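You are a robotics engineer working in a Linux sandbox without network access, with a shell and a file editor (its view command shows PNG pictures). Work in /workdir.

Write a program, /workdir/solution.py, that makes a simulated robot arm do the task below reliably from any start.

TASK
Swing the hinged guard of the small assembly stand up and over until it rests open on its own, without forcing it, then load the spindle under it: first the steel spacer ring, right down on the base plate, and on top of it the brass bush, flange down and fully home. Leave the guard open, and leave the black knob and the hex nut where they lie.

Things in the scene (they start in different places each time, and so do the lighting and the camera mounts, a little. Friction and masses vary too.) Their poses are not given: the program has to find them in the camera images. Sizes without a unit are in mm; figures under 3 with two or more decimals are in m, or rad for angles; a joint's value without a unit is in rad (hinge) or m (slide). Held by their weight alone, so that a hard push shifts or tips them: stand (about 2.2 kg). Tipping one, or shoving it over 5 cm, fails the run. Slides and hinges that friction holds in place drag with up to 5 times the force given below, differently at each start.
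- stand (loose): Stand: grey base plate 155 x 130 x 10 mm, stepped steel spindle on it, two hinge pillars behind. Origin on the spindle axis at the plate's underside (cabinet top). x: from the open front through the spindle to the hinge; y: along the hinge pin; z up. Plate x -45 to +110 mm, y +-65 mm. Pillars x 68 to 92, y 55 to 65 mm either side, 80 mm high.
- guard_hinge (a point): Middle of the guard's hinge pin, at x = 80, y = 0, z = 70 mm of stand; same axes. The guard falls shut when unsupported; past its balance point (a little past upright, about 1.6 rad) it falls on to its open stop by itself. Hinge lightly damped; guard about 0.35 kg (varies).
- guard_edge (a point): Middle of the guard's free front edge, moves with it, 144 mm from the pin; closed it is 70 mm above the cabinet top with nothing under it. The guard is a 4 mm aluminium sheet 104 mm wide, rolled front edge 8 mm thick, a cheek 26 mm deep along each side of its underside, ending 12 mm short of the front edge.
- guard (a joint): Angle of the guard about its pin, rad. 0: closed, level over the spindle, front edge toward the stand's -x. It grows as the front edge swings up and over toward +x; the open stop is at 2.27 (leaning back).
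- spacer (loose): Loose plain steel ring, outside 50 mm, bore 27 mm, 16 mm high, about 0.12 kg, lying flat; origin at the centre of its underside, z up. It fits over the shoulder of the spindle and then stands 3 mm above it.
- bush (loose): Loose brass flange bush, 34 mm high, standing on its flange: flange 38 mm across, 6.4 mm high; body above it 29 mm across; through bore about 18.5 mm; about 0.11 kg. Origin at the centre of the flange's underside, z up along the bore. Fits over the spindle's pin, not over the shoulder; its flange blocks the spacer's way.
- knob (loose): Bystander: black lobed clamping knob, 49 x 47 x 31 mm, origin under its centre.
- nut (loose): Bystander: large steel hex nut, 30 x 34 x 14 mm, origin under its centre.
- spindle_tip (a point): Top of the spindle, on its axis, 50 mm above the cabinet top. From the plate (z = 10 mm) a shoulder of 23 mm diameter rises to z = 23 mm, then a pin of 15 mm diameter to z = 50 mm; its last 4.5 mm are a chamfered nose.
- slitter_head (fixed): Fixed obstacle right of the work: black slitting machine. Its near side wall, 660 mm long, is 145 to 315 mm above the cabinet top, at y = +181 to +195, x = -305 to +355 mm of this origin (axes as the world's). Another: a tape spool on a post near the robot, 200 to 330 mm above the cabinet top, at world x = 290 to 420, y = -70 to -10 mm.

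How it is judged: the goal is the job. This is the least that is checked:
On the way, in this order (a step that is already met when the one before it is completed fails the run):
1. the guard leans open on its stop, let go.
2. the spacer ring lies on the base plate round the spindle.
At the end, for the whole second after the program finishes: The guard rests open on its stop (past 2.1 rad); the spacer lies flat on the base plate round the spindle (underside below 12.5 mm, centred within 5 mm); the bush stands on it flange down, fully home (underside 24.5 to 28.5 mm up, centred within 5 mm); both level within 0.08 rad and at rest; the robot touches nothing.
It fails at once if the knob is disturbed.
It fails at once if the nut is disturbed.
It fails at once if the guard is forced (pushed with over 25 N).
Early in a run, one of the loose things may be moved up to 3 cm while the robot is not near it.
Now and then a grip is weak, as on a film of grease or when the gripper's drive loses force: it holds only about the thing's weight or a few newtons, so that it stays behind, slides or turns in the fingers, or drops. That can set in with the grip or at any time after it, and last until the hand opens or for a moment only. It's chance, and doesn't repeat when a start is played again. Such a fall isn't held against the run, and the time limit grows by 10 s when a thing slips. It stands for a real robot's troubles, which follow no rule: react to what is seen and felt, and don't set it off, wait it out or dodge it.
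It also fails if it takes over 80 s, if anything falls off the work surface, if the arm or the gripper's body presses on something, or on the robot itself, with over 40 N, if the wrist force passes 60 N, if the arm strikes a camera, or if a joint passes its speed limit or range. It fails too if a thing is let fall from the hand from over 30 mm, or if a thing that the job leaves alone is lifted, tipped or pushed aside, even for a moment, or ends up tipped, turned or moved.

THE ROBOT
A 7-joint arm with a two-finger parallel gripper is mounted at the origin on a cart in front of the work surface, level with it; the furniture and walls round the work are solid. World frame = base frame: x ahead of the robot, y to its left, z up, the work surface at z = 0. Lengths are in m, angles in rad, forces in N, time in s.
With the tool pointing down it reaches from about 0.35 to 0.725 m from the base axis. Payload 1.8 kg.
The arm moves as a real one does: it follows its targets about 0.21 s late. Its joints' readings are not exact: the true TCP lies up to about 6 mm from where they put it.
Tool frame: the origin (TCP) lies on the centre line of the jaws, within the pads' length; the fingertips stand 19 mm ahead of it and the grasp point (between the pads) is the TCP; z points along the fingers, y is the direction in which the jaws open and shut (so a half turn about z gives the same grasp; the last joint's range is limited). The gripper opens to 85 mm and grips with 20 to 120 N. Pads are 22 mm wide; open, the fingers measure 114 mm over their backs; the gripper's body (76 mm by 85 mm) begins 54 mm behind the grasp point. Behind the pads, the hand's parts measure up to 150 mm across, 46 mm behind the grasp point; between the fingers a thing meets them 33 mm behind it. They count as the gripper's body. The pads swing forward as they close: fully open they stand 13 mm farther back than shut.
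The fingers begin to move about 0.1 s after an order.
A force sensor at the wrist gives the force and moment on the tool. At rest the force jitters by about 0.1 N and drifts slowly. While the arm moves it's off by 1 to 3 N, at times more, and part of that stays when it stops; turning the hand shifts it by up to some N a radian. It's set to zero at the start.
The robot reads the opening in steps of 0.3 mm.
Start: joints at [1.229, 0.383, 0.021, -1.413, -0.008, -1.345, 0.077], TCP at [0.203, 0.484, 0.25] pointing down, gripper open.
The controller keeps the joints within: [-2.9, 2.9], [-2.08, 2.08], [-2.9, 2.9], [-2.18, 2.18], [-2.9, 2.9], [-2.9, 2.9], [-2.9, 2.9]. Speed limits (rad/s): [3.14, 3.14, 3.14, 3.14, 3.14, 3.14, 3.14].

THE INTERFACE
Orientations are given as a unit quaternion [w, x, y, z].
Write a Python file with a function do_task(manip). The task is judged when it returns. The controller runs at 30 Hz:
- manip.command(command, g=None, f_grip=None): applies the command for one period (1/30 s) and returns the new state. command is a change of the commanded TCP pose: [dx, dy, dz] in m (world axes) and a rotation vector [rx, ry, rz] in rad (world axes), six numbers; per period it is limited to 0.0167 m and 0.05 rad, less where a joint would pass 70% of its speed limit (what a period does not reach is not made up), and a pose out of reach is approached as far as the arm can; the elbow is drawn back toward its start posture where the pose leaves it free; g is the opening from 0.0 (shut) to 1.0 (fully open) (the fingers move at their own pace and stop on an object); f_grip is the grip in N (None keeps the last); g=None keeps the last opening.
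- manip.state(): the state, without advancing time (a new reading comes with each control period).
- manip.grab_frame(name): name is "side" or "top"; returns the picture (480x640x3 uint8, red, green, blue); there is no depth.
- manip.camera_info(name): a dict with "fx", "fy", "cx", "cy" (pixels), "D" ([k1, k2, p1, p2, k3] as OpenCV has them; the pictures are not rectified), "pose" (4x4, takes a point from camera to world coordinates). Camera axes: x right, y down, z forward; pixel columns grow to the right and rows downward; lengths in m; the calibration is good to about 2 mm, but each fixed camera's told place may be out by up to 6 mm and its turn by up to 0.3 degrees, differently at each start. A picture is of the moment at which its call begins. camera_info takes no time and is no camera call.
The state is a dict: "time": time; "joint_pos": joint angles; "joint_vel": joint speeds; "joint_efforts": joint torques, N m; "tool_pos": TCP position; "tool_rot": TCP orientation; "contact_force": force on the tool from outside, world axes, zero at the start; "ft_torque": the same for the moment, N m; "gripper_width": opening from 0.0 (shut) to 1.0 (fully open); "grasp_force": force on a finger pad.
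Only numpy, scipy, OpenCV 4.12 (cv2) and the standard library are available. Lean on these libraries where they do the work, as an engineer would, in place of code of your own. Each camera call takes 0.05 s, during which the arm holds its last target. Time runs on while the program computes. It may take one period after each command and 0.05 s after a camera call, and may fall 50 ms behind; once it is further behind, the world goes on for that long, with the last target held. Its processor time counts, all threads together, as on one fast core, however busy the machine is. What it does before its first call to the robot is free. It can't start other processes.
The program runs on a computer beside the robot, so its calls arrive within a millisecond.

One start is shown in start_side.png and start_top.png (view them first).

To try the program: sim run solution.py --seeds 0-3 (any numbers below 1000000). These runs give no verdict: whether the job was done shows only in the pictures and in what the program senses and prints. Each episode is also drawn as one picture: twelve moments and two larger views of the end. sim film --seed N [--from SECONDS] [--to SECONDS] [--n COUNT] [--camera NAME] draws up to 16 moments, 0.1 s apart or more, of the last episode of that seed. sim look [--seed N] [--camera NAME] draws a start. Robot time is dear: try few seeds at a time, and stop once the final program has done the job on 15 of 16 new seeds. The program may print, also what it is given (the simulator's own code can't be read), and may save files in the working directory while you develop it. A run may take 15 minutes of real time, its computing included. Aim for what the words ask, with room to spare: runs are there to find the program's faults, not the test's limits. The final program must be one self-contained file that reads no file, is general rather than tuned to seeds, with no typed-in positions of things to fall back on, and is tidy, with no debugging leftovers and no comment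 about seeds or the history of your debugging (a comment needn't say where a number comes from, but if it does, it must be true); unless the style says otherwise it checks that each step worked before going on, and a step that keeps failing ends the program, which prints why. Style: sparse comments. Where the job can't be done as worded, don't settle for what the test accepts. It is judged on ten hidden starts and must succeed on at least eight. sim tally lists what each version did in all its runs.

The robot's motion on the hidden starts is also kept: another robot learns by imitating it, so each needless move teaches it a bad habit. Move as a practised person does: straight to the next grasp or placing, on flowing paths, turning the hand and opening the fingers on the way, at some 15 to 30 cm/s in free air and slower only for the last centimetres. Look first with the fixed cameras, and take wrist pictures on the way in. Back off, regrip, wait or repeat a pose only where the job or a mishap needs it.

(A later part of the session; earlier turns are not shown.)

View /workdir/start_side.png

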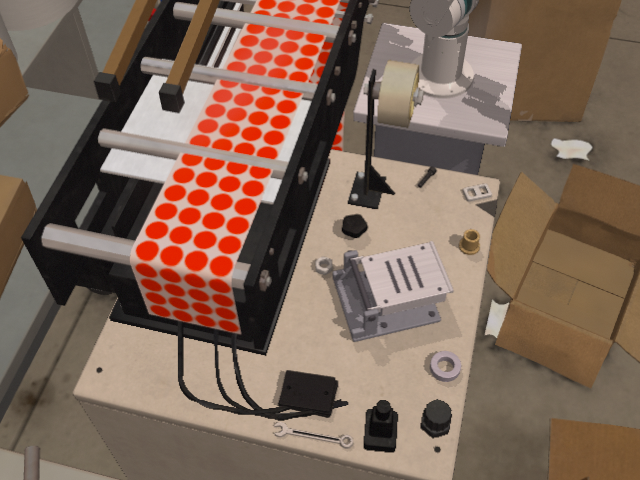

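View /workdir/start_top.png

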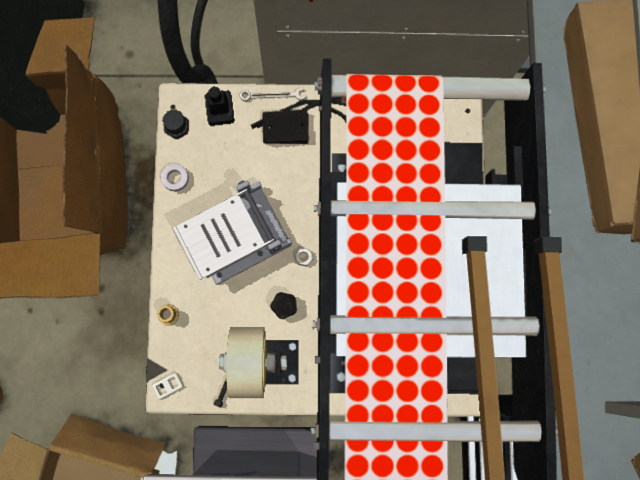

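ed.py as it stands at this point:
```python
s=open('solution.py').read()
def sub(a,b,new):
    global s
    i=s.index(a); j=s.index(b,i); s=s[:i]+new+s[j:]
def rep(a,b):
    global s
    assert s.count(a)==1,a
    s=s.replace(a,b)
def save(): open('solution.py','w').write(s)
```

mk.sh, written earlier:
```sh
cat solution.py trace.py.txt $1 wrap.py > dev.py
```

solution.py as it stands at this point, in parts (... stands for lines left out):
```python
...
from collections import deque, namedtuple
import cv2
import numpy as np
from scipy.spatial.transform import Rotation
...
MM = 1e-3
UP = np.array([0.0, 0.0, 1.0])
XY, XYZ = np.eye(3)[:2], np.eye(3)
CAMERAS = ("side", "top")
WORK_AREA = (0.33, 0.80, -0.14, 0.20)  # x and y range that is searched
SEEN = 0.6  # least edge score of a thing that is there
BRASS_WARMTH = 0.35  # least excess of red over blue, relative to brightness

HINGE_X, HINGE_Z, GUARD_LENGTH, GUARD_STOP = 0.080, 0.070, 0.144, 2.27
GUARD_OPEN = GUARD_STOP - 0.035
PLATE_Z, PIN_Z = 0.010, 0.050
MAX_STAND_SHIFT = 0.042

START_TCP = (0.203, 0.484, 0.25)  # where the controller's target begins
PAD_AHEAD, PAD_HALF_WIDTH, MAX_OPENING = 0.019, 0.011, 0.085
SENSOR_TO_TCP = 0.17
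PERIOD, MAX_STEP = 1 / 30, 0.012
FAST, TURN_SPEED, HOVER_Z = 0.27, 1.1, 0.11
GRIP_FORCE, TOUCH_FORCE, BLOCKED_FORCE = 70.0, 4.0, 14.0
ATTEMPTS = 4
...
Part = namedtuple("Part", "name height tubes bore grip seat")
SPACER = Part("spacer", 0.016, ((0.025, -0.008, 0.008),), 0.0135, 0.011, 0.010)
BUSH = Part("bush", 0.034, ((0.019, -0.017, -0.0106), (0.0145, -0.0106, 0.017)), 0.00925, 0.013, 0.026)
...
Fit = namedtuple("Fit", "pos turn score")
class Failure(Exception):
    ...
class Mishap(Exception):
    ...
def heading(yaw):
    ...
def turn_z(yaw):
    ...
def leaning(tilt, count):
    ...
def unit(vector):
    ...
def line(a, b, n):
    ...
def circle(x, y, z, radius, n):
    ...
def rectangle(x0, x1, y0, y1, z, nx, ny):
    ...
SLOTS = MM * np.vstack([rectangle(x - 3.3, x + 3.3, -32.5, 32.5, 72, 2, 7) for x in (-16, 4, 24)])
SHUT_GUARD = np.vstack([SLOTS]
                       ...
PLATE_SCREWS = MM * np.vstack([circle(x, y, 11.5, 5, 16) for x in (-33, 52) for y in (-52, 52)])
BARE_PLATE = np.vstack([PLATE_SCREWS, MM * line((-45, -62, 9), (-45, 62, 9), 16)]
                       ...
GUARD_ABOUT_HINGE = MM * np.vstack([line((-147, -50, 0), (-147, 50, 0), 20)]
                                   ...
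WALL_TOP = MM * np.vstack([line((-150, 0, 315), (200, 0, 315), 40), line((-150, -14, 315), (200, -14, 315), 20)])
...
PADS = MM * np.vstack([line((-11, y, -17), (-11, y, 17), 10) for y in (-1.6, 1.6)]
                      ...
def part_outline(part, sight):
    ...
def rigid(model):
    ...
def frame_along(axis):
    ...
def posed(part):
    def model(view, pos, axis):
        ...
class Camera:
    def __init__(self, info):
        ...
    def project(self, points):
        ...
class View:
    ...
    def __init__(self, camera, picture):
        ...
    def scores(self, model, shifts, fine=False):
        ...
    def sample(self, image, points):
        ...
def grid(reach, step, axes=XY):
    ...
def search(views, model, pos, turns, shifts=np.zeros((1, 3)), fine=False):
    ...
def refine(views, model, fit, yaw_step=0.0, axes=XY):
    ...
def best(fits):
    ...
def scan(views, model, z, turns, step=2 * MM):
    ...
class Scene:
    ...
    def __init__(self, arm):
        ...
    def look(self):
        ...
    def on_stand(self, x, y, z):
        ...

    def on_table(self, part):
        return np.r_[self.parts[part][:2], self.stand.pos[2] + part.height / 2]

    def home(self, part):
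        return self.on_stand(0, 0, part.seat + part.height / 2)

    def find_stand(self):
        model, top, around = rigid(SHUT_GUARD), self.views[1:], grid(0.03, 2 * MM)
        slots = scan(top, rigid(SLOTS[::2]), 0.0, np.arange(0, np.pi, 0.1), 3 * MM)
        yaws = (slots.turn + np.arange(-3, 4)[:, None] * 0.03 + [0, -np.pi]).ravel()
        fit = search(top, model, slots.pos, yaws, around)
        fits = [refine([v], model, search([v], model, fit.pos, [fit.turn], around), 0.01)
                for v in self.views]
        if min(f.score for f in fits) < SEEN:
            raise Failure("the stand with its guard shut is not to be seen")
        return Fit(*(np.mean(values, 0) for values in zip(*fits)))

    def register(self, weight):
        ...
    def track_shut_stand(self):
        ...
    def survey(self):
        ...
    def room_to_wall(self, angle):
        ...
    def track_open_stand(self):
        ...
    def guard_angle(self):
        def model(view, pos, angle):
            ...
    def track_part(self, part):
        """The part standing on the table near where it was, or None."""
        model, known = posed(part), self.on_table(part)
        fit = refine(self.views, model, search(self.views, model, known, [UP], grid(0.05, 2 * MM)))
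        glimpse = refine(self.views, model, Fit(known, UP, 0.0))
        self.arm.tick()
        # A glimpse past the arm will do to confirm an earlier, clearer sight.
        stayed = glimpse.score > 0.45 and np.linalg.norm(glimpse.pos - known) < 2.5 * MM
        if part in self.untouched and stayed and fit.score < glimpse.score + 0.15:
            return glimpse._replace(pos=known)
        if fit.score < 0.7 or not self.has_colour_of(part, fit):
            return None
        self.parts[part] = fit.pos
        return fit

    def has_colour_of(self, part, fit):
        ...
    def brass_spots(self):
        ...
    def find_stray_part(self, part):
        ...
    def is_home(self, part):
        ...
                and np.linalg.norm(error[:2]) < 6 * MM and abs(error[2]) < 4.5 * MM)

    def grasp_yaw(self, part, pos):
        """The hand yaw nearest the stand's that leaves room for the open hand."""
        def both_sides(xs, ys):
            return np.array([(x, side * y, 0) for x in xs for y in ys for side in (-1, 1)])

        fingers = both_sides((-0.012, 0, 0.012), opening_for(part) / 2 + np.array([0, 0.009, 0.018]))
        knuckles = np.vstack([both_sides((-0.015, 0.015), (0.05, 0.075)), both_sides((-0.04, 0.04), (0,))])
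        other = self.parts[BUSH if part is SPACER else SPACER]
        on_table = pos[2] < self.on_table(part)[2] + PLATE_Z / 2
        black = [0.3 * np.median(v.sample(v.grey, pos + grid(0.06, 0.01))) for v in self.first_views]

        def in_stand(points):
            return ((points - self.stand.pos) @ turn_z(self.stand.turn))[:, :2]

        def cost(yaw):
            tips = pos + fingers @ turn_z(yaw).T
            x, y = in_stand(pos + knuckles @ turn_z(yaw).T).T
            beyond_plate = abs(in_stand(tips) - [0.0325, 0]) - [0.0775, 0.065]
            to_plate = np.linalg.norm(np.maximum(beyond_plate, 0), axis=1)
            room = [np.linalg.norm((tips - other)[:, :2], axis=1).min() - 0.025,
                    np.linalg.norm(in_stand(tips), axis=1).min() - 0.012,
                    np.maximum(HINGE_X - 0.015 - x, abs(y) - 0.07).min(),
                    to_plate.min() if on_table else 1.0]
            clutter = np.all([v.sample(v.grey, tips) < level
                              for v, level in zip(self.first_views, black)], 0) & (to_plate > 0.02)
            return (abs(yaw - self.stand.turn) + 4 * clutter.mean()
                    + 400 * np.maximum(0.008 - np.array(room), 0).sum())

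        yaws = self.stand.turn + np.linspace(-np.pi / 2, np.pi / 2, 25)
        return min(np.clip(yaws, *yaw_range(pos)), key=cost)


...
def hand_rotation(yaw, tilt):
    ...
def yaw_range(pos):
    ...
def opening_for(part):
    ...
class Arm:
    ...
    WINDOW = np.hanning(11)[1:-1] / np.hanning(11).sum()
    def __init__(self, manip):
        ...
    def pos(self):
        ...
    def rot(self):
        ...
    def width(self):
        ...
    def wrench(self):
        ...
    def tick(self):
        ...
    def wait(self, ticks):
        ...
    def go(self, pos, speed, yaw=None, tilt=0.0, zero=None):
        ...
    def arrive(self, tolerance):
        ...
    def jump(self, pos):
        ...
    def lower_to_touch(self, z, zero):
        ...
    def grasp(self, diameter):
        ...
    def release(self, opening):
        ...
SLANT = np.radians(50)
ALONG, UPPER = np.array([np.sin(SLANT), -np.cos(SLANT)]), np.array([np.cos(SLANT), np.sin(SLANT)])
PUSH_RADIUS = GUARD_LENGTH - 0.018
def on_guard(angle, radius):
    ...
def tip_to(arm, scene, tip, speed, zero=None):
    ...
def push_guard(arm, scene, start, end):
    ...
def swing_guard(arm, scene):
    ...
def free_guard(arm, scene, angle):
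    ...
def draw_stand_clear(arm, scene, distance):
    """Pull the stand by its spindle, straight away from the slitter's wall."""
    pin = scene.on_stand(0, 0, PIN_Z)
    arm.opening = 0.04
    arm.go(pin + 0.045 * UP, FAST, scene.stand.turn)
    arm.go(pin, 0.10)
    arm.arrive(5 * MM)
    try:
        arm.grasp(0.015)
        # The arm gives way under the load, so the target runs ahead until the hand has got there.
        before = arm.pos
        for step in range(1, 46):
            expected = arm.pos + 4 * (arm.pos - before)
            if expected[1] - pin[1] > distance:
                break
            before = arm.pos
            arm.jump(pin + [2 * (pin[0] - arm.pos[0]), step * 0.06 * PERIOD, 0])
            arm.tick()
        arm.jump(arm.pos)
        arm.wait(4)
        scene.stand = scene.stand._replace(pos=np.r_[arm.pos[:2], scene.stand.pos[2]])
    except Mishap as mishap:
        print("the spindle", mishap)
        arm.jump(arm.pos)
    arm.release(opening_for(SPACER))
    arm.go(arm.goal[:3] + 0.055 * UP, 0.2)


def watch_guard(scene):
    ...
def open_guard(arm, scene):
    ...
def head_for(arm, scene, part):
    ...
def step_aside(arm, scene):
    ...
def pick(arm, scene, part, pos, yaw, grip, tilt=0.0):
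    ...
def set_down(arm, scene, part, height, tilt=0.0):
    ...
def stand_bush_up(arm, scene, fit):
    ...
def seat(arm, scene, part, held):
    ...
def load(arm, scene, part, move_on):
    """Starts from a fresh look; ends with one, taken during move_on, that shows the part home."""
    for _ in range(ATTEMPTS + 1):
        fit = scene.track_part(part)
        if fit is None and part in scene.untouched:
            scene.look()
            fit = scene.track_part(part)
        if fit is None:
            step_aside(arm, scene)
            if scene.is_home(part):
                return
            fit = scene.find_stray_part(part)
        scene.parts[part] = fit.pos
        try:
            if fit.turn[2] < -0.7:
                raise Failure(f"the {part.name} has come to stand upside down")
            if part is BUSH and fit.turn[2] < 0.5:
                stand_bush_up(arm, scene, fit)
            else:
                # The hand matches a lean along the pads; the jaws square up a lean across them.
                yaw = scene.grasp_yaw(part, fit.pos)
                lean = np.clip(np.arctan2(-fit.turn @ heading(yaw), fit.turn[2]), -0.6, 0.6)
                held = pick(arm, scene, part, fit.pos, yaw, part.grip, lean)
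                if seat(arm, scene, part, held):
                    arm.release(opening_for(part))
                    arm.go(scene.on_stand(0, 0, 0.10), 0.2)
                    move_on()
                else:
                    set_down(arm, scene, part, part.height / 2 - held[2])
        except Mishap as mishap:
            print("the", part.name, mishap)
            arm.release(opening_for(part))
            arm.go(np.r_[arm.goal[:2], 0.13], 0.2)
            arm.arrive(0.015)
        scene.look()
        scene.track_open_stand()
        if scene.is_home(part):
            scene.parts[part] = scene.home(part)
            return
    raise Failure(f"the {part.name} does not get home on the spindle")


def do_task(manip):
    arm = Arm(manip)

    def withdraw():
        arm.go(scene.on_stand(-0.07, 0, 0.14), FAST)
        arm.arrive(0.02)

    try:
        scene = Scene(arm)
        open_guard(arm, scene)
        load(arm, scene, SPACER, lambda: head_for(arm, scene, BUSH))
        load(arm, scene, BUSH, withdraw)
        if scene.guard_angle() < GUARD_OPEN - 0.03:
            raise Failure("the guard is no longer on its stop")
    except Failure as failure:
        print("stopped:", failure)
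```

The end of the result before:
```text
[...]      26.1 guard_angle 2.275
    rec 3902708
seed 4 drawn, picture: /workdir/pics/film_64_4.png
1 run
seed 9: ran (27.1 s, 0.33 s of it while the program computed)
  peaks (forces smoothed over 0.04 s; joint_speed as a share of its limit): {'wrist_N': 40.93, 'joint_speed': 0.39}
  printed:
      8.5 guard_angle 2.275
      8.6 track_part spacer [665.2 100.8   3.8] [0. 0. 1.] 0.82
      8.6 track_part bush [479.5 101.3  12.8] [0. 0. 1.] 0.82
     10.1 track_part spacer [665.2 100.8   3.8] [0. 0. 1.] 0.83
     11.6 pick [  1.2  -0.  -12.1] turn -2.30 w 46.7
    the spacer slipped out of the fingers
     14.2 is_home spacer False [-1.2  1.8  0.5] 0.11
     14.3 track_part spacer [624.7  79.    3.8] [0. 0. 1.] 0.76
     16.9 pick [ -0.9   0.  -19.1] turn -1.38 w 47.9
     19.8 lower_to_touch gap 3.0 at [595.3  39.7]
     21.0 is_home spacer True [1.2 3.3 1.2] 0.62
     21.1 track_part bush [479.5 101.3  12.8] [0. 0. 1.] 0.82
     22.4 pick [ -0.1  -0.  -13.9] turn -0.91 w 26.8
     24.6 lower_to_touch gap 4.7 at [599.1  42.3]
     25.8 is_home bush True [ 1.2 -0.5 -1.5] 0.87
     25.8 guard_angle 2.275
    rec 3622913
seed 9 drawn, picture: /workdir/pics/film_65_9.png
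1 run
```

```bash
cd /workdir; python3 - <<'E'
from ed import *
rep('''    def find_stand(self):''','''    def in_stand(self, points):
        return ((points - self.stand.pos) @ turn_z(self.stand.turn))[..., :2]

    def distance_to_plate(self, points):
        beyond = abs(self.in_stand(points) - PLATE_CENTRE) - PLATE_HALF_SIZE
        return np.linalg.norm(np.maximum(beyond, 0), axis=-1)

    def find_stand(self):''')
rep("PLATE_Z, PIN_Z = 0.010, 0.050\n","PLATE_CENTRE, PLATE_HALF_SIZE, PLATE_Z, PIN_Z = (0.0325, 0.0), (0.0775, 0.065), 0.010, 0.050\n")
rep('''        def in_stand(points):
            return ((points - self.stand.pos) @ turn_z(self.stand.turn))[:, :2]

''','')
rep("x, y = in_stand(","x, y = self.in_stand(")
rep('''            beyond_plate = abs(in_stand(tips) - [0.0325, 0]) - [0.0775, 0.065]
            to_plate = np.linalg.norm(np.maximum(beyond_plate, 0), axis=1)
''','''            to_plate = self.distance_to_plate(tips)
''')
rep("norm(in_stand(tips), axis=1).min() - 0.012","norm(self.in_stand(tips), axis=1).min() - 0.014")
rep("to_plate.min() if on_table","to_plate.min() + 0.002 if on_table")
rep("np.array([0, 0.009, 0.018])","np.array([0, 0.007, 0.014])")
rep('''        if fit.score < 0.7 or not self.has_colour_of(part, fit):''','''        on_plate = self.distance_to_plate(fit.pos) < part.tubes[0][0] - 0.004
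        if fit.score < 0.7 or on_plate or not self.has_colour_of(part, fit):''')
rep('''            scene.parts[part] = scene.home(part)
''','')
rep('''        load(arm, scene, BUSH, withdraw)
''','''        scene.parts[SPACER] = scene.home(SPACER)
        load(arm, scene, BUSH, withdraw)
''')
rep('''    except Failure as failure:''','''        print("done: the guard is on its stop, and spacer and bush are home")
    except Failure as failure:''')
rep('''print("stopped:", failure)''','''arm.jump(arm.pos)
        arm.held_width = None
        arm.wait(5)
        print("stopped:", failure)''')
save()
E
sed -n '1,45p;205,800p' solution.py; awk 'length>110' solution.py
```

```text
"""Open the stand's guard, then load the spindle with the spacer ring and the brass bush."""
from collections import deque, namedtuple

import cv2
import numpy as np
from scipy.spatial.transform import Rotation

cv2.setNumThreads(1)

MM = 1e-3
UP = np.array([0.0, 0.0, 1.0])
XY, XYZ = np.eye(3)[:2], np.eye(3)
CAMERAS = ("side", "top")
WORK_AREA = (0.33, 0.80, -0.14, 0.20)  # x and y range that is searched
SEEN = 0.6  # least edge score of a thing that is there
BRASS_WARMTH = 0.35  # least excess of red over blue, relative to brightness

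HINGE_X, HINGE_Z, GUARD_LENGTH, GUARD_STOP = 0.080, 0.070, 0.144, 2.27
GUARD_OPEN = GUARD_STOP - 0.035
PLATE_CENTRE, PLATE_HALF_SIZE, PLATE_Z, PIN_Z = (0.0325, 0.0), (0.0775, 0.065), 0.010, 0.050
MAX_STAND_SHIFT = 0.042

START_TCP = (0.203, 0.484, 0.25)  # where the controller's target begins
PAD_AHEAD, PAD_HALF_WIDTH, MAX_OPENING = 0.019, 0.011, 0.085
SENSOR_TO_TCP = 0.17
PERIOD, MAX_STEP = 1 / 30, 0.012
FAST, TURN_SPEED, HOVER_Z = 0.27, 1.1, 0.11
GRIP_FORCE, TOUCH_FORCE, BLOCKED_FORCE = 70.0, 4.0, 14.0
ATTEMPTS = 4

# A part's position is its mid-height centre. tubes: (outer radius, z from, z to) about that centre;
# grip: TCP above the centre; seat: height of the underside when home.
Part = namedtuple("Part", "name height tubes bore grip seat")
SPACER = Part("spacer", 0.016, ((0.025, -0.008, 0.008),), 0.0135, 0.011, 0.010)
BUSH = Part("bush", 0.034, ((0.019, -0.017, -0.0106), (0.0145, -0.0106, 0.017)), 0.00925, 0.013, 0.026)

# turn is a yaw for the stand and the axis direction for a part.
Fit = namedtuple("Fit", "pos turn score")


class Failure(Exception):
    pass


class Mishap(Exception):
        fit = search(views, model, fit.pos, turns, grid(reach, step, axes), fine=True)
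    return fit._replace(score=max(search([v], model, fit.pos, [fit.turn]).score for v in views))


def best(fits):
    return max(fits, key=lambda fit: fit.score)


def scan(views, model, z, turns, step=2 * MM):
    x0, x1, y0, y1 = WORK_AREA
    return best(search(views, model, np.array([x, y, z]), turns, grid(0.042, step))
                for x in np.arange(x0 + 0.04, x1, 0.08) for y in np.arange(y0 + 0.04, y1, 0.08))


class Scene:
    """Where things are, in the robot's own coordinates once the cameras are registered."""

    def __init__(self, arm):
        self.arm = arm
        self.cameras = [Camera(arm.manip.camera_info(name)) for name in CAMERAS]
        self.look()
        self.first_views = self.views
        self.stand = self.find_stand()
        self.parts = {part: scan(self.views, posed(part), part.height / 2, [UP]).pos
                      for part in (SPACER, BUSH)}
        self.wall_y = None
        self.spacer_start = self.parts[SPACER]
        self.untouched = {SPACER, BUSH}

    def look(self):
        self.views, self.hand_poses = [], []
        for name, camera in zip(CAMERAS, self.cameras):
            self.hand_poses.append((self.arm.pos, self.arm.rot))
            self.views.append(View(camera, self.arm.manip.grab_frame(name)))
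            self.arm.tick()

    def on_stand(self, x, y, z):
        return self.stand.pos + turn_z(self.stand.turn) @ [x, y, z]

    def on_table(self, part):
        return np.r_[self.parts[part][:2], self.stand.pos[2] + part.height / 2]

    def home(self, part):
        return self.on_stand(0, 0, part.seat + part.height / 2)

    def in_stand(self, points):
        return ((points - self.stand.pos) @ turn_z(self.stand.turn))[..., :2]

    def distance_to_plate(self, points):
        beyond = abs(self.in_stand(points) - PLATE_CENTRE) - PLATE_HALF_SIZE
        return np.linalg.norm(np.maximum(beyond, 0), axis=-1)

    def find_stand(self):
        model, top, around = rigid(SHUT_GUARD), self.views[1:], grid(0.03, 2 * MM)
        slots = scan(top, rigid(SLOTS[::2]), 0.0, np.arange(0, np.pi, 0.1), 3 * MM)
        yaws = (slots.turn + np.arange(-3, 4)[:, None] * 0.03 + [0, -np.pi]).ravel()
        fit = search(top, model, slots.pos, yaws, around)
        fits = [refine([v], model, search([v], model, fit.pos, [fit.turn], around), 0.01)
                for v in self.views]
        if min(f.score for f in fits) < SEEN:
            raise Failure("the stand with its guard shut is not to be seen")
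        return Fit(*(np.mean(values, 0) for values in zip(*fits)))

    def register(self, weight):
        """Move each camera so that it shows the shut pads where the robot says they are."""
        for view, (pos, rot) in zip(self.views, self.hand_poses):
            pads, axes = rigid(PADS @ rot.T), view.camera.rot.T[:2]
            fit = refine([view], pads, search([view], pads, pos, [0.0], grid(0.02, MM, axes)), axes=axes)
            if fit.score < 0.5:
                raise Failure("the finger pads are not to be seen")
            view.camera.pos -= weight * (fit.pos - pos)

    def track_shut_stand(self):
        model = rigid(SHUT_GUARD)
        fit = search(self.views[1:], model, self.stand.pos * [1, 1, 0],
                     self.stand.turn + np.arange(-4, 5) * 0.04, grid(0.045, 2.5 * MM))
        self.arm.tick()
        fit = search(self.views, model, fit.pos, [fit.turn], grid(0.01, 2 * MM, XYZ))
        fit = refine(self.views, model, fit, 0.012, XYZ)
        if fit.score < SEEN:
            raise Failure("lost sight of the stand")
        self.stand = fit

    def survey(self):
        """Measure with the registered cameras in the first pictures, free of the arm and its shadow."""
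        for part in self.parts:
            fit = search(self.first_views, posed(part), self.on_table(part), [UP], grid(0.016, 2 * MM))
            self.parts[part] = refine(self.first_views, posed(part), fit).pos
        wall = search(self.first_views, rigid(WALL_TOP), self.stand.pos - [0, 0.16, 0], [0.0],
                      grid(0.07, MM, XY[1:]))
        if wall.score < 0.4:
            raise Failure("the slitter's wall is not to be seen")
        self.wall_y = wall.pos[1]

    def room_to_wall(self, angle):
        """Between the slitter's wall and the guard's nearest corner, were the guard at that angle."""
        x = HINGE_X - GUARD_LENGTH * np.cos(angle)
        return min(self.on_stand(x, y, 0)[1] for y in (-0.052, 0.052)) - self.wall_y

    def track_open_stand(self):
        fit = search(self.views, rigid(BARE_PLATE), self.stand.pos,
                     self.stand.turn + np.arange(-2, 3) * 0.04, grid(0.036, 2 * MM))
        fit = refine(self.views, rigid(PLATE_SCREWS), fit, 0.01)
        if fit.score > 0.45:
            self.stand = fit
        self.arm.tick()

    def guard_angle(self):
        def model(view, pos, angle):
            swing = turn_z(self.stand.turn) @ Rotation.from_euler("y", angle).as_matrix()
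            return GUARD_ABOUT_HINGE @ swing.T + pos

        shut = search(self.views, rigid(SHUT_GUARD), self.stand.pos, [self.stand.turn], grid(0.036, 2 * MM))
        if shut.score > 0.42:
            self.stand = shut
            return 0.0
        fit = search(self.views, model, self.on_stand(HINGE_X, 0, HINGE_Z), np.arange(1.6, 2.32, 0.0125))
        self.arm.tick()
        if fit.score < 0.3:
            raise Failure("the guard is not to be seen")
        return fit.turn

    def track_part(self, part):
        """The part standing on the table near where it was, or None."""
        model, known = posed(part), self.on_table(part)
        fit = refine(self.views, model, search(self.views, model, known, [UP], grid(0.05, 2 * MM)))
        glimpse = refine(self.views, model, Fit(known, UP, 0.0))
        self.arm.tick()
        # A glimpse past the arm will do to confirm an earlier, clearer sight.
        stayed = glimpse.score > 0.45 and np.linalg.norm(glimpse.pos - known) < 2.5 * MM
        if part in self.untouched and stayed and fit.score < glimpse.score + 0.15:
            return glimpse._replace(pos=known)
        on_plate = self.distance_to_plate(fit.pos) < part.tubes[0][0] - 0.004
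        if fit.score < 0.7 or on_plate or not self.has_colour_of(part, fit):
            return None
        self.parts[part] = fit.pos
        return fit

    def has_colour_of(self, part, fit):
        wall = circle(0, 0, part.height / 3, (part.bore + part.tubes[-1][0]) / 2, 16)[:, 0]
        points = wall @ frame_along(fit.turn).T + fit.pos
        warmth = max(np.median(v.sample(v.warmth, points)) for v in self.views)
        return (warmth > BRASS_WARMTH) == (part is BUSH)

    def brass_spots(self):
        """The three places that look most like brass from both cameras."""
        x0, x1, y0, y1 = WORK_AREA
        points = np.mgrid[x0:x1:0.004, y0:y1:0.004, 0.015:0.06:0.008].reshape(3, -1).T
        warmth = np.min([v.sample(cv2.GaussianBlur(np.minimum(v.warmth, 0.6), (0, 0), 5), points)
                         for v in self.views], 0)
        for _ in range(3):
            spot = points[warmth.argmax()]
            warmth[np.linalg.norm(points - spot, axis=1) < 0.06] = -1
            yield spot

    def find_stray_part(self, part):
        """Search for a part in any attitude: on the table, on the plate or caught on the spindle."""
        model, near = posed(part), grid(0.012, 3 * MM, XYZ)
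        if part is BUSH:
            axes = [UP, -UP] + [axis for tilt in (0.35, 0.7, 1.3, 1.73) for axis in leaning(tilt, 18)]
            starts = [search(self.views, model, spot, axes, near) for spot in self.brass_spots()]
        else:
            starts = [scan(self.views, model, self.on_table(part)[2] + lift, [UP])
                      for lift in (0, PLATE_Z / 2, PLATE_Z)]
            starts += [search(self.views, model, pos, [UP] + leaning(0.35, 8), near)
                       for pos in (self.home(part) + 0.01 * UP, self.home(part) + 0.035 * UP)]
        fits = []
        for fit in starts:
            for spread in (0.25, 0.15, 0.07):
                axes = [unit(fit.turn + d) for d in grid(spread, spread, XYZ)]
                fit = search(self.views, model, fit.pos, axes, grid(4 * MM, 2 * MM, XYZ))
            fits.append(search(self.views, model, fit.pos, [fit.turn], grid(2 * MM, 0.5 * MM, XYZ)))
        fits = [fit for fit in fits if fit.score > 0.45 and self.has_colour_of(part, fit)]
        if not fits:
            raise Failure(f"the {part.name} is not to be seen")
        return best(fits)

    def is_home(self, part):
        shifts = (grid(4 * MM, MM)[:, None] + np.arange(-6, 26, 2)[:, None] * MM * UP).reshape(-1, 3)
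        fit = search(self.views, posed(part), self.home(part), [UP], shifts)
        fit = refine(self.views, posed(part), fit, axes=XYZ)
        self.arm.tick()
        error = fit.pos - self.home(part)
        return (fit.score > 0.5 and self.has_colour_of(part, fit)
                and np.linalg.norm(error[:2]) < 6 * MM and abs(error[2]) < 4.5 * MM)

    def grasp_yaw(self, part, pos):
        """The hand yaw nearest the stand's that leaves room for the open hand."""
        def both_sides(xs, ys):
            return np.array([(x, side * y, 0) for x in xs for y in ys for side in (-1, 1)])

        fingers = both_sides((-0.012, 0, 0.012), opening_for(part) / 2 + np.array([0, 0.007, 0.014]))
        knuckles = np.vstack([both_sides((-0.015, 0.015), (0.05, 0.075)), both_sides((-0.04, 0.04), (0,))])
        other = self.parts[BUSH if part is SPACER else SPACER]
        on_table = pos[2] < self.on_table(part)[2] + PLATE_Z / 2
        black = [0.3 * np.median(v.sample(v.grey, pos + grid(0.06, 0.01))) for v in self.first_views]

        def cost(yaw):
            tips = pos + fingers @ turn_z(yaw).T
            x, y = self.in_stand(pos + knuckles @ turn_z(yaw).T).T
            to_plate = self.distance_to_plate(tips)
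            room = [np.linalg.norm((tips - other)[:, :2], axis=1).min() - 0.025,
                    np.linalg.norm(self.in_stand(tips), axis=1).min() - 0.014,
                    np.maximum(HINGE_X - 0.015 - x, abs(y) - 0.07).min(),
                    to_plate.min() + 0.002 if on_table else 1.0]
            clutter = np.all([v.sample(v.grey, tips) < level
                              for v, level in zip(self.first_views, black)], 0) & (to_plate > 0.02)
            return (abs(yaw - self.stand.turn) + 4 * clutter.mean()
                    + 400 * np.maximum(0.008 - np.array(room), 0).sum())

        yaws = self.stand.turn + np.linspace(-np.pi / 2, np.pi / 2, 25)
        return min(np.clip(yaws, *yaw_range(pos)), key=cost)


# ---------------------------------------------------------------- motion
# A hand pose is (x, y, z, yaw, tilt): the fingers lean by tilt toward yaw, the jaws lie across it.

def hand_rotation(yaw, tilt):
    return Rotation.from_euler("ZY", [yaw, np.pi - tilt])


def yaw_range(pos):
    """The hand yaws that the last joint allows over pos."""
    bearing = np.arctan2(pos[1], pos[0])
    return bearing - np.pi - 2.7, bearing - np.pi + 2.7


def opening_for(part):
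    return 2 * part.tubes[-1][0] + 0.022


class Arm:
    """Runs straight lines through a smoothing window, which rounds corners and limits acceleration."""

    WINDOW = np.hanning(11)[1:-1] / np.hanning(11).sum()

    def __init__(self, manip):
        self.manip, self.state = manip, manip.state()
        self.goal = self.sent = np.r_[START_TCP, np.arctan2(-self.rot[1, 0], -self.rot[0, 0]), 0.0]
        self.recent = deque([self.goal] * len(self.WINDOW), len(self.WINDOW))
        self.wrenches = deque(maxlen=5)
        self.opening, self.grip, self.held_width = MAX_OPENING, 30.0, None

    @property
    def pos(self):
        return self.state["tool_pos"]

    @property
    def rot(self):
        return Rotation.from_quat(self.state["tool_rot"], scalar_first=True).as_matrix()

    @property
    def width(self):
        return self.state["gripper_width"] * MAX_OPENING

    @property
    def wrench(self):
        return np.mean(self.wrenches, 0)

    def tick(self):
        self.recent.append(self.goal)
        pose = self.WINDOW @ np.array(self.recent)
        step = np.linalg.norm(pose[:3] - self.sent[:3])
        if step > MAX_STEP:
            pose[:3] = self.sent[:3] + (pose[:3] - self.sent[:3]) * MAX_STEP / step
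        turn = hand_rotation(*pose[3:]) * hand_rotation(*self.sent[3:]).inv()
        self.state = self.manip.command(np.r_[pose[:3] - self.sent[:3], turn.as_rotvec()],
                                        self.opening / MAX_OPENING, self.grip)
        self.sent = pose
        self.wrenches.append(np.r_[self.state["contact_force"], self.state["ft_torque"]])
        if self.held_width and self.width < self.held_width - 0.008:
            self.held_width = None
            raise Mishap("slipped out of the fingers")

    def wait(self, ticks):
        for _ in range(ticks):
            self.tick()

    def go(self, pos, speed, yaw=None, tilt=0.0, zero=None):
        """Given the free wrench `zero`, stops on meeting resistance and returns False."""
        start = self.goal
        change = np.r_[pos, start[3] if yaw is None else yaw, tilt] - start
        seconds = max(np.linalg.norm(change[:3]) / speed, np.linalg.norm(change[3:]) / TURN_SPEED)
        ticks = max(round(seconds / PERIOD), 1)
        for i in range(1, ticks + 1):
            self.goal = start + change * i / ticks
            self.tick()
            if zero is not None and np.linalg.norm((self.wrenches[-1] - zero)[:3]) > BLOCKED_FORCE:
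                self.jump(self.pos)
                return False
        return True

    def arrive(self, tolerance):
        for tick in range(40):
            error = self.pos - self.goal[:3]
            if np.linalg.norm(error) < tolerance:
                break
            # The controller drops what it cannot reach; make that up once the arm has settled.
            if tick == 24 and np.linalg.norm(error) < 0.04:
                self.sent = self.sent + np.r_[error[:2], 0, 0, 0]
            self.tick()

    def jump(self, pos):
        """Set the target at once, dropping what is still in the smoothing window."""
        self.goal = np.r_[pos, self.goal[3:]]
        self.recent.extend([self.goal] * len(self.WINDOW))

    def lower_to_touch(self, z, zero):
        """Go down until something is felt, at most to a little below z."""
        for _ in range(round((self.pos[2] - z) / 0.04 / PERIOD) + 20):
            speed = 0.05 if self.goal[2] > z else 0.025
            self.jump(np.r_[self.goal[:2], max(self.goal[2] - speed * PERIOD, z - 0.008)])
            self.tick()
            if self.wrenches[-1][2] - zero[2] > TOUCH_FORCE:
                break
        self.jump(np.r_[self.goal[:2], self.pos[2]])

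    def grasp(self, diameter):
        self.opening, self.grip = 0.0, GRIP_FORCE
        for _ in range(25):
            before = self.width
            self.tick()
            if self.state["grasp_force"] > 0.7 * GRIP_FORCE and before - self.width < 0.5 * MM:
                break
        else:
            raise Mishap("is not gripped firmly")
        if abs(self.width - diameter) > 0.009:
            raise Mishap("does not sit right between the fingers")
        self.held_width = self.width

    def release(self, opening):
        self.opening, self.held_width = opening, None
        self.wait(5)


# ---------------------------------------------------------------- the guard
# The guard is moved with the shut, slanting fingers. Points are (x, z) in the stand's frame.
SLANT = np.radians(50)
ALONG, UPPER = np.array([np.sin(SLANT), -np.cos(SLANT)]), np.array([np.cos(SLANT), np.sin(SLANT)])
PUSH_RADIUS = GUARD_LENGTH - 0.018


def on_guard(angle, radius):
    return np.array([HINGE_X - radius * np.cos(angle), HINGE_Z + radius * np.sin(angle)])


def tip_to(arm, scene, tip, speed, zero=None):
    x, z = tip - PAD_AHEAD * ALONG - PAD_HALF_WIDTH * UPPER
    return arm.go(scene.on_stand(x, 0, z), speed, scene.stand.turn, SLANT, zero)


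def push_guard(arm, scene, start, end):
    """Carry the guard toward the angle `end`, as far as the wall leaves room, and back away."""
    zero, in_line = arm.wrench, np.pi / 2 - SLANT
    end = max([a for a in np.arange(start, end, 0.01) if scene.room_to_wall(a) > 0], default=start)
    for angle in np.linspace(start, end, round((end - start) / 0.11) + 2):
        # At first the edge rides on the fingers' side. Letting it slide toward their tip turns the
        # friction away from the hinge, so the stand is not shoved. Later the tip pushes the sheet.
        if angle < in_line:
            tip = on_guard(angle, GUARD_LENGTH) + (0.034 - 0.016 * angle / in_line) * ALONG
        else:
            tip = on_guard(angle, PUSH_RADIUS)
        speed = min(0.07 + 0.25 * angle, 0.18, 0.08 + 0.3 * (end - angle))
        if not tip_to(arm, scene, tip, speed, zero):
            break
    arm.arrive(0.015)
    arm.go(scene.on_stand(0.04, 0, 0.17), FAST, tilt=0.45)
    arm.opening = opening_for(SPACER)
    arm.go(0.75 * scene.on_stand(0, 0, 0) + 0.25 * scene.on_table(SPACER) + 0.14 * UP, FAST)


def swing_guard(arm, scene):
    """Scoop the front edge up and carry the guard over, until it falls the last bit by itself."""
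    edge = on_guard(0, GUARD_LENGTH)
    arm.opening, arm.grip = 0.0, 30.0
    tip_to(arm, scene, edge + [-0.060, 0.040], 0.16)
    scene.look()
    scene.register(1.0)
    scene.track_shut_stand()
    tip_to(arm, scene, edge + [-0.030, 0.0], 0.12)
    arm.arrive(0.018)
    scene.look()
    scene.register(0.7)
    scene.track_shut_stand()
    tip_to(arm, scene, edge - 0.014 * UPPER, 0.12)
    tip_to(arm, scene, edge - 0.013 * UPPER + 0.034 * ALONG, 0.12)
    scene.survey()
    arm.arrive(0.012)
    push_guard(arm, scene, 0.0, GUARD_STOP - 0.12)


def free_guard(arm, scene, angle):
    """Push on a guard that its hinge's friction holds short of the stop."""
    arm.opening, arm.grip = 0.0, 30.0
    tip_to(arm, scene, on_guard(angle - 0.4, PUSH_RADIUS), 0.2)
    arm.arrive(0.02)
    push_guard(arm, scene, angle - 0.4, GUARD_STOP - 0.02)


def draw_stand_clear(arm, scene, distance):
    """Pull the stand by its spindle, straight away from the slitter's wall."""
    pin = scene.on_stand(0, 0, PIN_Z)
    arm.opening = 0.04
    arm.go(pin + 0.045 * UP, FAST, scene.stand.turn)
    arm.go(pin, 0.10)
    arm.arrive(5 * MM)
    try:
        arm.grasp(0.015)
        # The arm gives way under the load, so the target runs ahead until the hand has got there.
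        before = arm.pos
        for step in range(1, 46):
            expected = arm.pos + 4 * (arm.pos - before)
            if expected[1] - pin[1] > distance:
                break
            before = arm.pos
            arm.jump(pin + [2 * (pin[0] - arm.pos[0]), step * 0.06 * PERIOD, 0])
            arm.tick()
        arm.jump(arm.pos)
        arm.wait(4)
        scene.stand = scene.stand._replace(pos=np.r_[arm.pos[:2], scene.stand.pos[2]])
    except Mishap as mishap:
        print("the spindle", mishap)
        arm.jump(arm.pos)
    arm.release(opening_for(SPACER))
    arm.go(arm.goal[:3] + 0.055 * UP, 0.2)


def watch_guard(scene):
    """The angle at which the guard comes to rest."""
    angle = None
    for _ in range(10):
        scene.look()
        scene.track_open_stand()
        before, angle = angle, scene.guard_angle()
        if angle > GUARD_OPEN or (before is not None and abs(angle - before) < 0.02):
            break
    return angle


def open_guard(arm, scene):
    """Leaves the guard on its stop, and a fresh look taken on the way to the spacer."""
    angle, drawn = 0.0, 0.0
    for _ in range(ATTEMPTS + 1):
        lacking = 0.0 if angle == 0 else -scene.room_to_wall(GUARD_STOP)
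        blocked = lacking > 0.004
        if angle == 0:
            swing_guard(arm, scene)
        elif blocked:
            if MAX_STAND_SHIFT - drawn < 0.004:
                raise Failure("the stand is too near the slitter for the guard to reach its stop")
            before = scene.stand.pos
            draw_stand_clear(arm, scene, min(lacking + 0.002, MAX_STAND_SHIFT - drawn))
            drawn += np.linalg.norm(scene.stand.pos - before)
            head_for(arm, scene, SPACER)
        else:
            free_guard(arm, scene, angle)
        angle = watch_guard(scene)
        for part in (SPACER, BUSH):
            scene.track_part(part)
        if angle > GUARD_OPEN:
            if not blocked:
                head_for(arm, scene, SPACER)
                scene.look()
                scene.track_open_stand()
            return
    raise Failure("the guard does not come to rest on its stop")


# ---------------------------------------------------------------- the parts

def head_for(arm, scene, part):
    pos = scene.on_table(part)
    arm.opening = opening_for(part)
    arm.go(np.r_[pos[:2], HOVER_Z], FAST, scene.grasp_yaw(part, pos))


def step_aside(arm, scene):
    """Take the hand out of both cameras' sight of the work, and look."""
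    arm.go(np.r_[0.5, WORK_AREA[3] + 0.06, 0.14], FAST, scene.stand.turn)
    arm.arrive(0.02)
    scene.look()
    scene.track_open_stand()


def pick(arm, scene, part, pos, yaw, grip, tilt=0.0):
    """Grip with the TCP that far behind pos. Returns pos relative to the TCP, in upright hand axes."""
    axes = Rotation.from_euler("ZY", [yaw, -tilt]).as_matrix()
    back = axes[:, 2]
    arm.opening = opening_for(part)
    if part in scene.untouched:
        scene.untouched.remove(part)
        if np.linalg.norm((pos - arm.goal[:3])[:2]) > 0.035 or abs(yaw - arm.goal[3]) > 0.4:
            arm.go(np.r_[pos[:2], HOVER_Z], FAST, yaw)
        arm.go(pos + (grip + 0.035) * back, 0.18, yaw, tilt)
        arm.go(pos + grip * back, 0.09, yaw, tilt)
    else:
        # A part that has been dropped may lie in a tight spot.
        arm.go(np.r_[pos[:2], HOVER_Z], FAST, yaw)
        arm.go(pos + (grip + 0.06) * back, 0.15, yaw, tilt)
        arm.arrive(0.01)
        if not arm.go(pos + grip * back, 0.05, yaw, tilt, arm.wrench):
            raise Mishap("cannot be reached")
    arm.arrive(4 * MM)
    arm.grasp(2 * part.tubes[-1][0])
    return (pos - arm.pos) @ axes * [1, 0, 1]


def set_down(arm, scene, part, height, tilt=0.0):
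    """Put what is held on a free spot of the table; height is the TCP's on touching."""
    spot = scene.on_stand(-0.09, -0.045, height)
    if part is SPACER and np.linalg.norm((scene.parts[BUSH] - spot)[:2]) < 0.1:
        spot[:2] = scene.spacer_start[:2]
    arm.go(np.r_[arm.goal[:2], HOVER_Z], 0.15)
    arm.go(np.r_[spot[:2], HOVER_Z], FAST, scene.stand.turn)
    arm.go(spot + 0.025 * UP, 0.12, tilt=tilt)
    arm.arrive(3 * MM)
    arm.lower_to_touch(spot[2] - 0.005, arm.wrench)
    arm.release(opening_for(part))
    arm.wait(5)
    arm.go(arm.goal[:3] - 0.06 * arm.rot[:, 2], 0.12, tilt=tilt)
    arm.go(spot + 0.10 * UP, FAST)
    scene.parts[part] = spot


def stand_bush_up(arm, scene, fit):
    """Grip the lying bush and set it down so steeply that it falls on to its flange."""
    low, high = yaw_range(fit.pos)
    middle = (low + high) / 2
    yaw = middle + (np.arctan2(fit.turn[1], fit.turn[0]) - middle + np.pi) % (2 * np.pi) - np.pi
    grip_at = fit.pos + 0.005 * fit.turn
    pick(arm, scene, BUSH, grip_at, np.clip(yaw, low, high), 0.006)
    set_down(arm, scene, BUSH, 0.032, np.radians(66))


def seat(arm, scene, part, held):
    """Carry the part over the spindle and feel it down. False if it will not go on."""
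    yaw = scene.stand.turn + np.clip(arm.goal[3] - scene.stand.turn, -0.45, 0.45)
    target = scene.home(part) - turn_z(yaw) @ held
    above = target + (PIN_Z - part.seat + 0.013) * UP
    way = (above - arm.goal[:3]) * [1, 1, 0]
    distance = np.linalg.norm(way)
    if distance > 0.09:
        arm.go(arm.goal[:3] + 0.022 * UP, 0.15)
        arm.go(above - 0.055 * unit(way) + 0.004 * UP, FAST, yaw)
    else:
        arm.go(np.r_[arm.goal[:2], above[2]], 0.12)
        arm.arrive(5 * MM)
    arm.go(above, 0.16, yaw)
    arm.arrive(4 * MM)
    arm.wait(2)
    zero = arm.wrench

    for _ in range(ATTEMPTS):
        arm.lower_to_touch(target[2], zero)
        gap = arm.pos[2] - target[2]
        if gap < 0.006:
            return True
        # Caught on a step of the spindle: the side that touches is the side to move toward.
        arm.wait(5)
        force, moment = np.split(arm.wrench - zero, 2)
        moment -= np.cross((held[2] - part.height / 2 - SENSOR_TO_TCP) * UP, force)
        aim = arm.goal[:3] + 2.2 * MM * unit(np.cross(UP, moment))
        arm.jump(arm.goal[:3] + 7 * MM * UP)
        arm.wait(4)
        arm.jump(aim + 4 * MM * UP)
        arm.arrive(1.5 * MM)
    return gap < min(PIN_Z - part.seat - 0.006, 0.025)


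def load(arm, scene, part, move_on):
    """Starts from a fresh look; ends with one, taken during move_on, that shows the part home."""
    for _ in range(ATTEMPTS + 1):
        fit = scene.track_part(part)
        if fit is None and part in scene.untouched:
            scene.look()
            fit = scene.track_part(part)
        if fit is None:
            step_aside(arm, scene)
            if scene.is_home(part):
                return
            fit = scene.find_stray_part(part)
        scene.parts[part] = fit.pos
        try:
            if fit.turn[2] < -0.7:
                raise Failure(f"the {part.name} has come to stand upside down")
            if part is BUSH and fit.turn[2] < 0.5:
                stand_bush_up(arm, scene, fit)
            else:
                # The hand matches a lean along the pads; the jaws square up a lean across them.
                yaw = scene.grasp_yaw(part, fit.pos)
                lean = np.clip(np.arctan2(-fit.turn @ heading(yaw), fit.turn[2]), -0.6, 0.6)
                held = pick(arm, scene, part, fit.pos, yaw, part.grip, lean)
                if seat(arm, scene, part, held):
                    arm.release(opening_for(part))
                    arm.go(scene.on_stand(0, 0, 0.10), 0.2)
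                    move_on()
WALL_TOP = MM * np.vstack([line((-150, 0, 315), (200, 0, 315), 40), line((-150, -14, 315), (200, -14, 315), 20)])
```

```bash
cd /workdir; python3 - <<'E'
from ed import *
rep('''line((-150, 0, 315), (200, 0, 315), 40), line((-150, -14, 315), (200, -14, 315), 20)])''','''line((-150, y, 315), (200, y, 315), n) for y, n in ((0, 40), (-14, 20))])''')
rep('''        if not tip_to(arm, scene, tip, speed, zero):
            break
''','''        if not tip_to(arm, scene, tip, speed, zero):
            arm.go(arm.pos - 0.07 * heading(scene.stand.turn), 0.12, tilt=SLANT)
            arm.go(np.r_[arm.goal[:2], 0.17], FAST, tilt=SLANT)
            break
''')
sub('''    angle, drawn = 0.0, 0.0''','''            head_for(arm, scene, SPACER)
        else:''','''    angle, origin = 0.0, None
    for _ in range(ATTEMPTS + 1):
        lacking = 0.0 if angle == 0 else -scene.room_to_wall(GUARD_STOP)
        blocked = lacking > 0.004
        if angle == 0:
            swing_guard(arm, scene)
        elif blocked:
            origin = scene.stand.pos if origin is None else origin
            allowed = MAX_STAND_SHIFT - np.linalg.norm(scene.stand.pos - origin)
            if allowed < 0.004:
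                raise Failure("the stand is too near the slitter for the guard to reach its stop")
            draw_stand_clear(arm, scene, min(lacking + 0.002, allowed))
''')
save()
E
sh mk.sh; sim run dev.py --seeds 20-25 | grep -vE "track_shut|track_part|rec |drawn" | awk '/track_open/{l=$0; if(!f){print; f=1}; next} /^seed/{f=0} /guard_angle/&&d{print l; d=0} /draw_stand/{d=1} {print}'
```

```text
seed 20: ran (24.24 s, 0.34 s of it while the program computed)
  peaks (forces smoothed over 0.04 s; joint_speed as a share of its limit): {'wrist_N': 12.34, 'joint_speed': 0.39}
  printed:
      5.1 survey wall -144.2 room -26.1
      8.5 track_open_stand [595.3   9.5  -3. ] -1.146 0.60
      8.6 guard_angle 2.112
      8.8 guard_angle 2.112
     11.6 draw_stand_clear 27.1
     12.4 track_open_stand [595.   36.7  -3. ] -1.163 0.69
     12.4 guard_angle 2.275
     13.9 pick [ -0.2  -0.  -12.4] turn -1.16 w 46.9
     16.7 lower_to_touch gap -0.5 at [595.7  36.6]
     18.1 is_home spacer True [ 1.8 -1.8 -0.5] 0.70
     19.5 pick [  0.4  -0.  -13.8] turn -1.95 w 26.6
     21.7 lower_to_touch gap 0.3 at [594.9  37.7]
     22.9 is_home bush True [ 0.8 -0.8 -1.3] 0.88
     22.9 guard_angle 2.275
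    done: the guard is on its stop, and spacer and bush are home
seed 21: ran (21.5 s, 0.4 s of it while the program computed)
  peaks (forces smoothed over 0.04 s; joint_speed as a share of its limit): {'wrist_N': 13.74, 'joint_speed': 0.37}
  printed:
      5.1 survey wall -144.0 room -15.0
      8.5 track_open_stand [573.1  16.5  -2.8] -1.02 0.66
      8.6 guard_angle 2.225
      8.8 guard_angle 2.237
     11.0 pick [ -0.3  -0.  -12.2] turn -1.02 w 46.7
     13.8 lower_to_touch gap -0.5 at [573.8  16.1]
     15.2 is_home spacer True [3.5 0.  2.2] 0.75
     16.6 pick [  0.1  -0.  -14.1] turn -1.02 w 26.6
     19.0 lower_to_touch gap 0.4 at [573.1  16.2]
     20.2 is_home bush True [ 0.  -0.5 -1.3] 0.88
     20.2 guard_angle 2.225
    done: the guard is on its stop, and spacer and bush are home
seed 22: ran (21.07 s, 0.37 s of it while the program computed)
  peaks (forces smoothed over 0.04 s; joint_speed as a share of its limit): {'wrist_N': 10.29, 'joint_speed': 0.39}
  printed:
      5.0 survey wall -145.6 room 3.4
      8.5 track_open_stand [591.3  22.6  -3.8] -0.861 0.57
      8.5 guard_angle 2.275
     11.0 pick [ -0.2   0.  -12.6] turn -1.65 w 46.9
     13.5 lower_to_touch gap 0.3 at [591.4  22.4]
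     14.8 is_home spacer True [2.5 0.  1.2] 0.73
     16.2 pick [ -0.1  -0.  -13.8] turn -0.86 w 26.6
     18.5 lower_to_touch gap -0.5 at [591.6  23.2]
     19.7 is_home bush True [ 0.8 -1.  -1.3] 0.91
     19.8 guard_angle 2.275
    done: the guard is on its stop, and spacer and bush are home
seed 23: ran (28.24 s, 0.38 s of it while the program computed)
  peaks (forces smoothed over 0.04 s; joint_speed as a share of its limit): {'wrist_N': 12.65, 'joint_speed': 0.35}
  printed:
      5.1 survey wall -146.5 room -15.1
      8.6 track_open_stand [573.6  15.   -5. ] -1.113 0.58
      8.6 guard_angle 2.2
      8.8 guard_angle 2.2
     11.6 draw_stand_clear 17.9
     12.3 track_open_stand [571.8  37.1  -5. ] -1.113 0.69
     12.3 guard_angle 2.262
     13.8 pick [ -0.1  -0.  -12.5] turn -1.11 w 47.4
     16.4 lower_to_touch gap 0.4 at [572.   37.1]
     17.7 is_home spacer True [0.5 0.3 0.5] 0.75
     19.1 pick [ -0.  -0. -14.] turn -1.11 w 26.6
    the bush slipped out of the fingers
     20.6 is_home bush False [ 3.8 -3.8 -2.3] 0.32
     23.4 pick [ -0.1  -0.  -13.9] turn -1.12 w 26.3
     25.7 lower_to_touch gap -0.6 at [571.6  38.3]
     26.9 is_home bush True [ 0.  -0.3 -0.5] 0.89
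     26.9 guard_angle 2.262
    done: the guard is on its stop, and spacer and bush are home
seed 24: ran (21.33 s, 0.3 s of it while the program computed)
  peaks (forces smoothed over 0.04 s; joint_speed as a share of its limit): {'wrist_N': 8.57, 'joint_speed': 0.37}
  printed:
      5.1 survey wall -143.0 room -7.9
      8.6 track_open_stand [617.6  13.8  -2.8] -0.855 0.51
      8.6 guard_angle 2.262
     10.8 pick [ -0.6  -0.  -12.4] turn -1.11 w 47.2
     13.3 lower_to_touch gap 0.3 at [617.9  13.2]
     14.8 is_home spacer True [2.2 0.8 2.2] 0.72
     16.2 pick [ -0.1  -0.  -13.9] turn -0.85 w 26.0
     18.8 lower_to_touch gap -0.7 at [617.8  13.6]
     20.0 is_home bush True [ 0.2 -1.  -1. ] 0.87
     20.0 guard_angle 2.262
    done: the guard is on its stop, and spacer and bush are home
seed 25: ran (24.02 s, 0.29 s of it while the program computed)
  peaks (forces smoothed over 0.04 s; joint_speed as a share of its limit): {'wrist_N': 11.28, 'joint_speed': 0.43}
  printed:
      5.1 survey wall -144.2 room -21.4
      8.5 track_open_stand [586.5  -5.   -3. ] -0.8 0.61
      8.6 guard_angle 2.137
      8.8 guard_angle 2.137
     11.6 draw_stand_clear 22.8
     12.4 track_open_stand [583.3  20.2  -3. ] -0.81 0.58
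     12.4 guard_angle 2.275
     13.9 pick [ -0.4  -0.  -12.4] turn -0.81 w 47.4
     16.6 lower_to_touch gap -0.4 at [583.7  20. ]
     17.9 is_home spacer True [ 2.5 -0.5 -0.3] 0.73
     19.3 pick [  0.   -0.  -14.1] turn -0.81 w 26.6
     21.5 lower_to_touch gap 0.3 at [583.8  19.9]
     22.7 is_home bush True [-0.5 -1.  -0.8] 0.88
     22.7 guard_angle 2.275
    done: the guard is on its stop, and spacer and bush are home
6 run
```

```bash
cd /workdir; python3 - <<'E'
from ed import *
rep('''        if angle > GUARD_OPEN:
            if not blocked''','''        if angle > GUARD_OPEN and scene.room_to_wall(GUARD_STOP) > -WALL_SLACK:
            if not blocked''')
rep("MAX_STAND_SHIFT = 0.042\n","WALL_SLACK = 0.007  # apparent overlap with the slitter's wall at which the guard still reaches its stop\nMAX_STAND_SHIFT = 0.042\n")
save()
E
sh mk.sh; sim run dev.py --seeds 21 | grep -E "ran|peaks|guard_angle|draw_s|done|stopped"; sim run solution.py --seeds 100-107
```

```text
seed 21: ran (23.87 s, 0.28 s of it while the program computed)
  peaks (forces smoothed over 0.04 s; joint_speed as a share of its limit): {'wrist_N': 14.43, 'joint_speed': 0.37}
      8.4 guard_angle 2.237
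     11.0 draw_stand_clear 15.8
     11.9 guard_angle 2.275
     22.6 guard_angle 2.275
    done: the guard is on its stop, and spacer and bush are home
seed 100: ran (20.64 s, 0.31 s of it while the program computed)
  peaks (forces smoothed over 0.04 s; joint_speed as a share of its limit): {'wrist_N': 10.63, 'joint_speed': 0.4}
  printed:
    done: the guard is on its stop, and spacer and bush are home
seed 101: ran (28.42 s, 0.39 s of it while the program computed)
  peaks (forces smoothed over 0.04 s; joint_speed as a share of its limit): {'wrist_N': 10.19, 'joint_speed': 0.41}
  printed:
    the bush slipped out of the fingers
    done: the guard is on its stop, and spacer and bush are home
seed 102: ran (22.86 s, 0.36 s of it while the program computed)
  peaks (forces smoothed over 0.04 s; joint_speed as a share of its limit): {'wrist_N': 20.32, 'joint_speed': 0.42}
  printed:
    done: the guard is on its stop, and spacer and bush are home
seed 103: ran (23.08 s, 0.38 s of it while the program computed)
  peaks (forces smoothed over 0.04 s; joint_speed as a share of its limit): {'wrist_N': 19.05, 'joint_speed': 0.32}
  printed:
    done: the guard is on its stop, and spacer and bush are home
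seed 104: ran (23.75 s, 0.35 s of it while the program computed)
  peaks (forces smoothed over 0.04 s; joint_speed as a share of its limit): {'wrist_N': 11.47, 'joint_speed': 0.4}
  printed:
    done: the guard is on its stop, and spacer and bush are home
seed 105: ran (23.6 s, 0.3 s of it while the program computed)
  peaks (forces smoothed over 0.04 s; joint_speed as a share of its limit): {'wrist_N': 9.97, 'joint_speed': 0.41}
  printed:
    done: the guard is on its stop, and spacer and bush are home
seed 106: ran (21.97 s, 0.27 s of it while the program computed)
  peaks (forces smoothed over 0.04 s; joint_speed as a share of its limit): {'wrist_N': 13.37, 'joint_speed': 0.34}
  printed:
    done: the guard is on its stop, and spacer and bush are home
seed 107: ran (25.82 s, 0.39 s of it while the program computed)
  peaks (forces smoothed over 0.04 s; joint_speed as a share of its limit): {'wrist_N': 11.25, 'joint_speed': 0.36}
  printed:
    done: the guard is on its stop, and spacer and bush are home
seed 100 drawn, picture: /workdir/pics/film_80_100.png
seed 101 drawn, picture: /workdir/pics/film_80_101.png
seed 102 drawn, picture: /workdir/pics/film_80_102.png
seed 103 drawn, picture: /workdir/pics/film_80_103.png
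seed 104 drawn, picture: /workdir/pics/film_80_104.png
seed 105 drawn, picture: /workdir/pics/film_80_105.png
seed 106 drawn, picture: /workdir/pics/film_80_106.png
seed 107 drawn, picture: /workdir/pics/film_80_107.png
8 run
```

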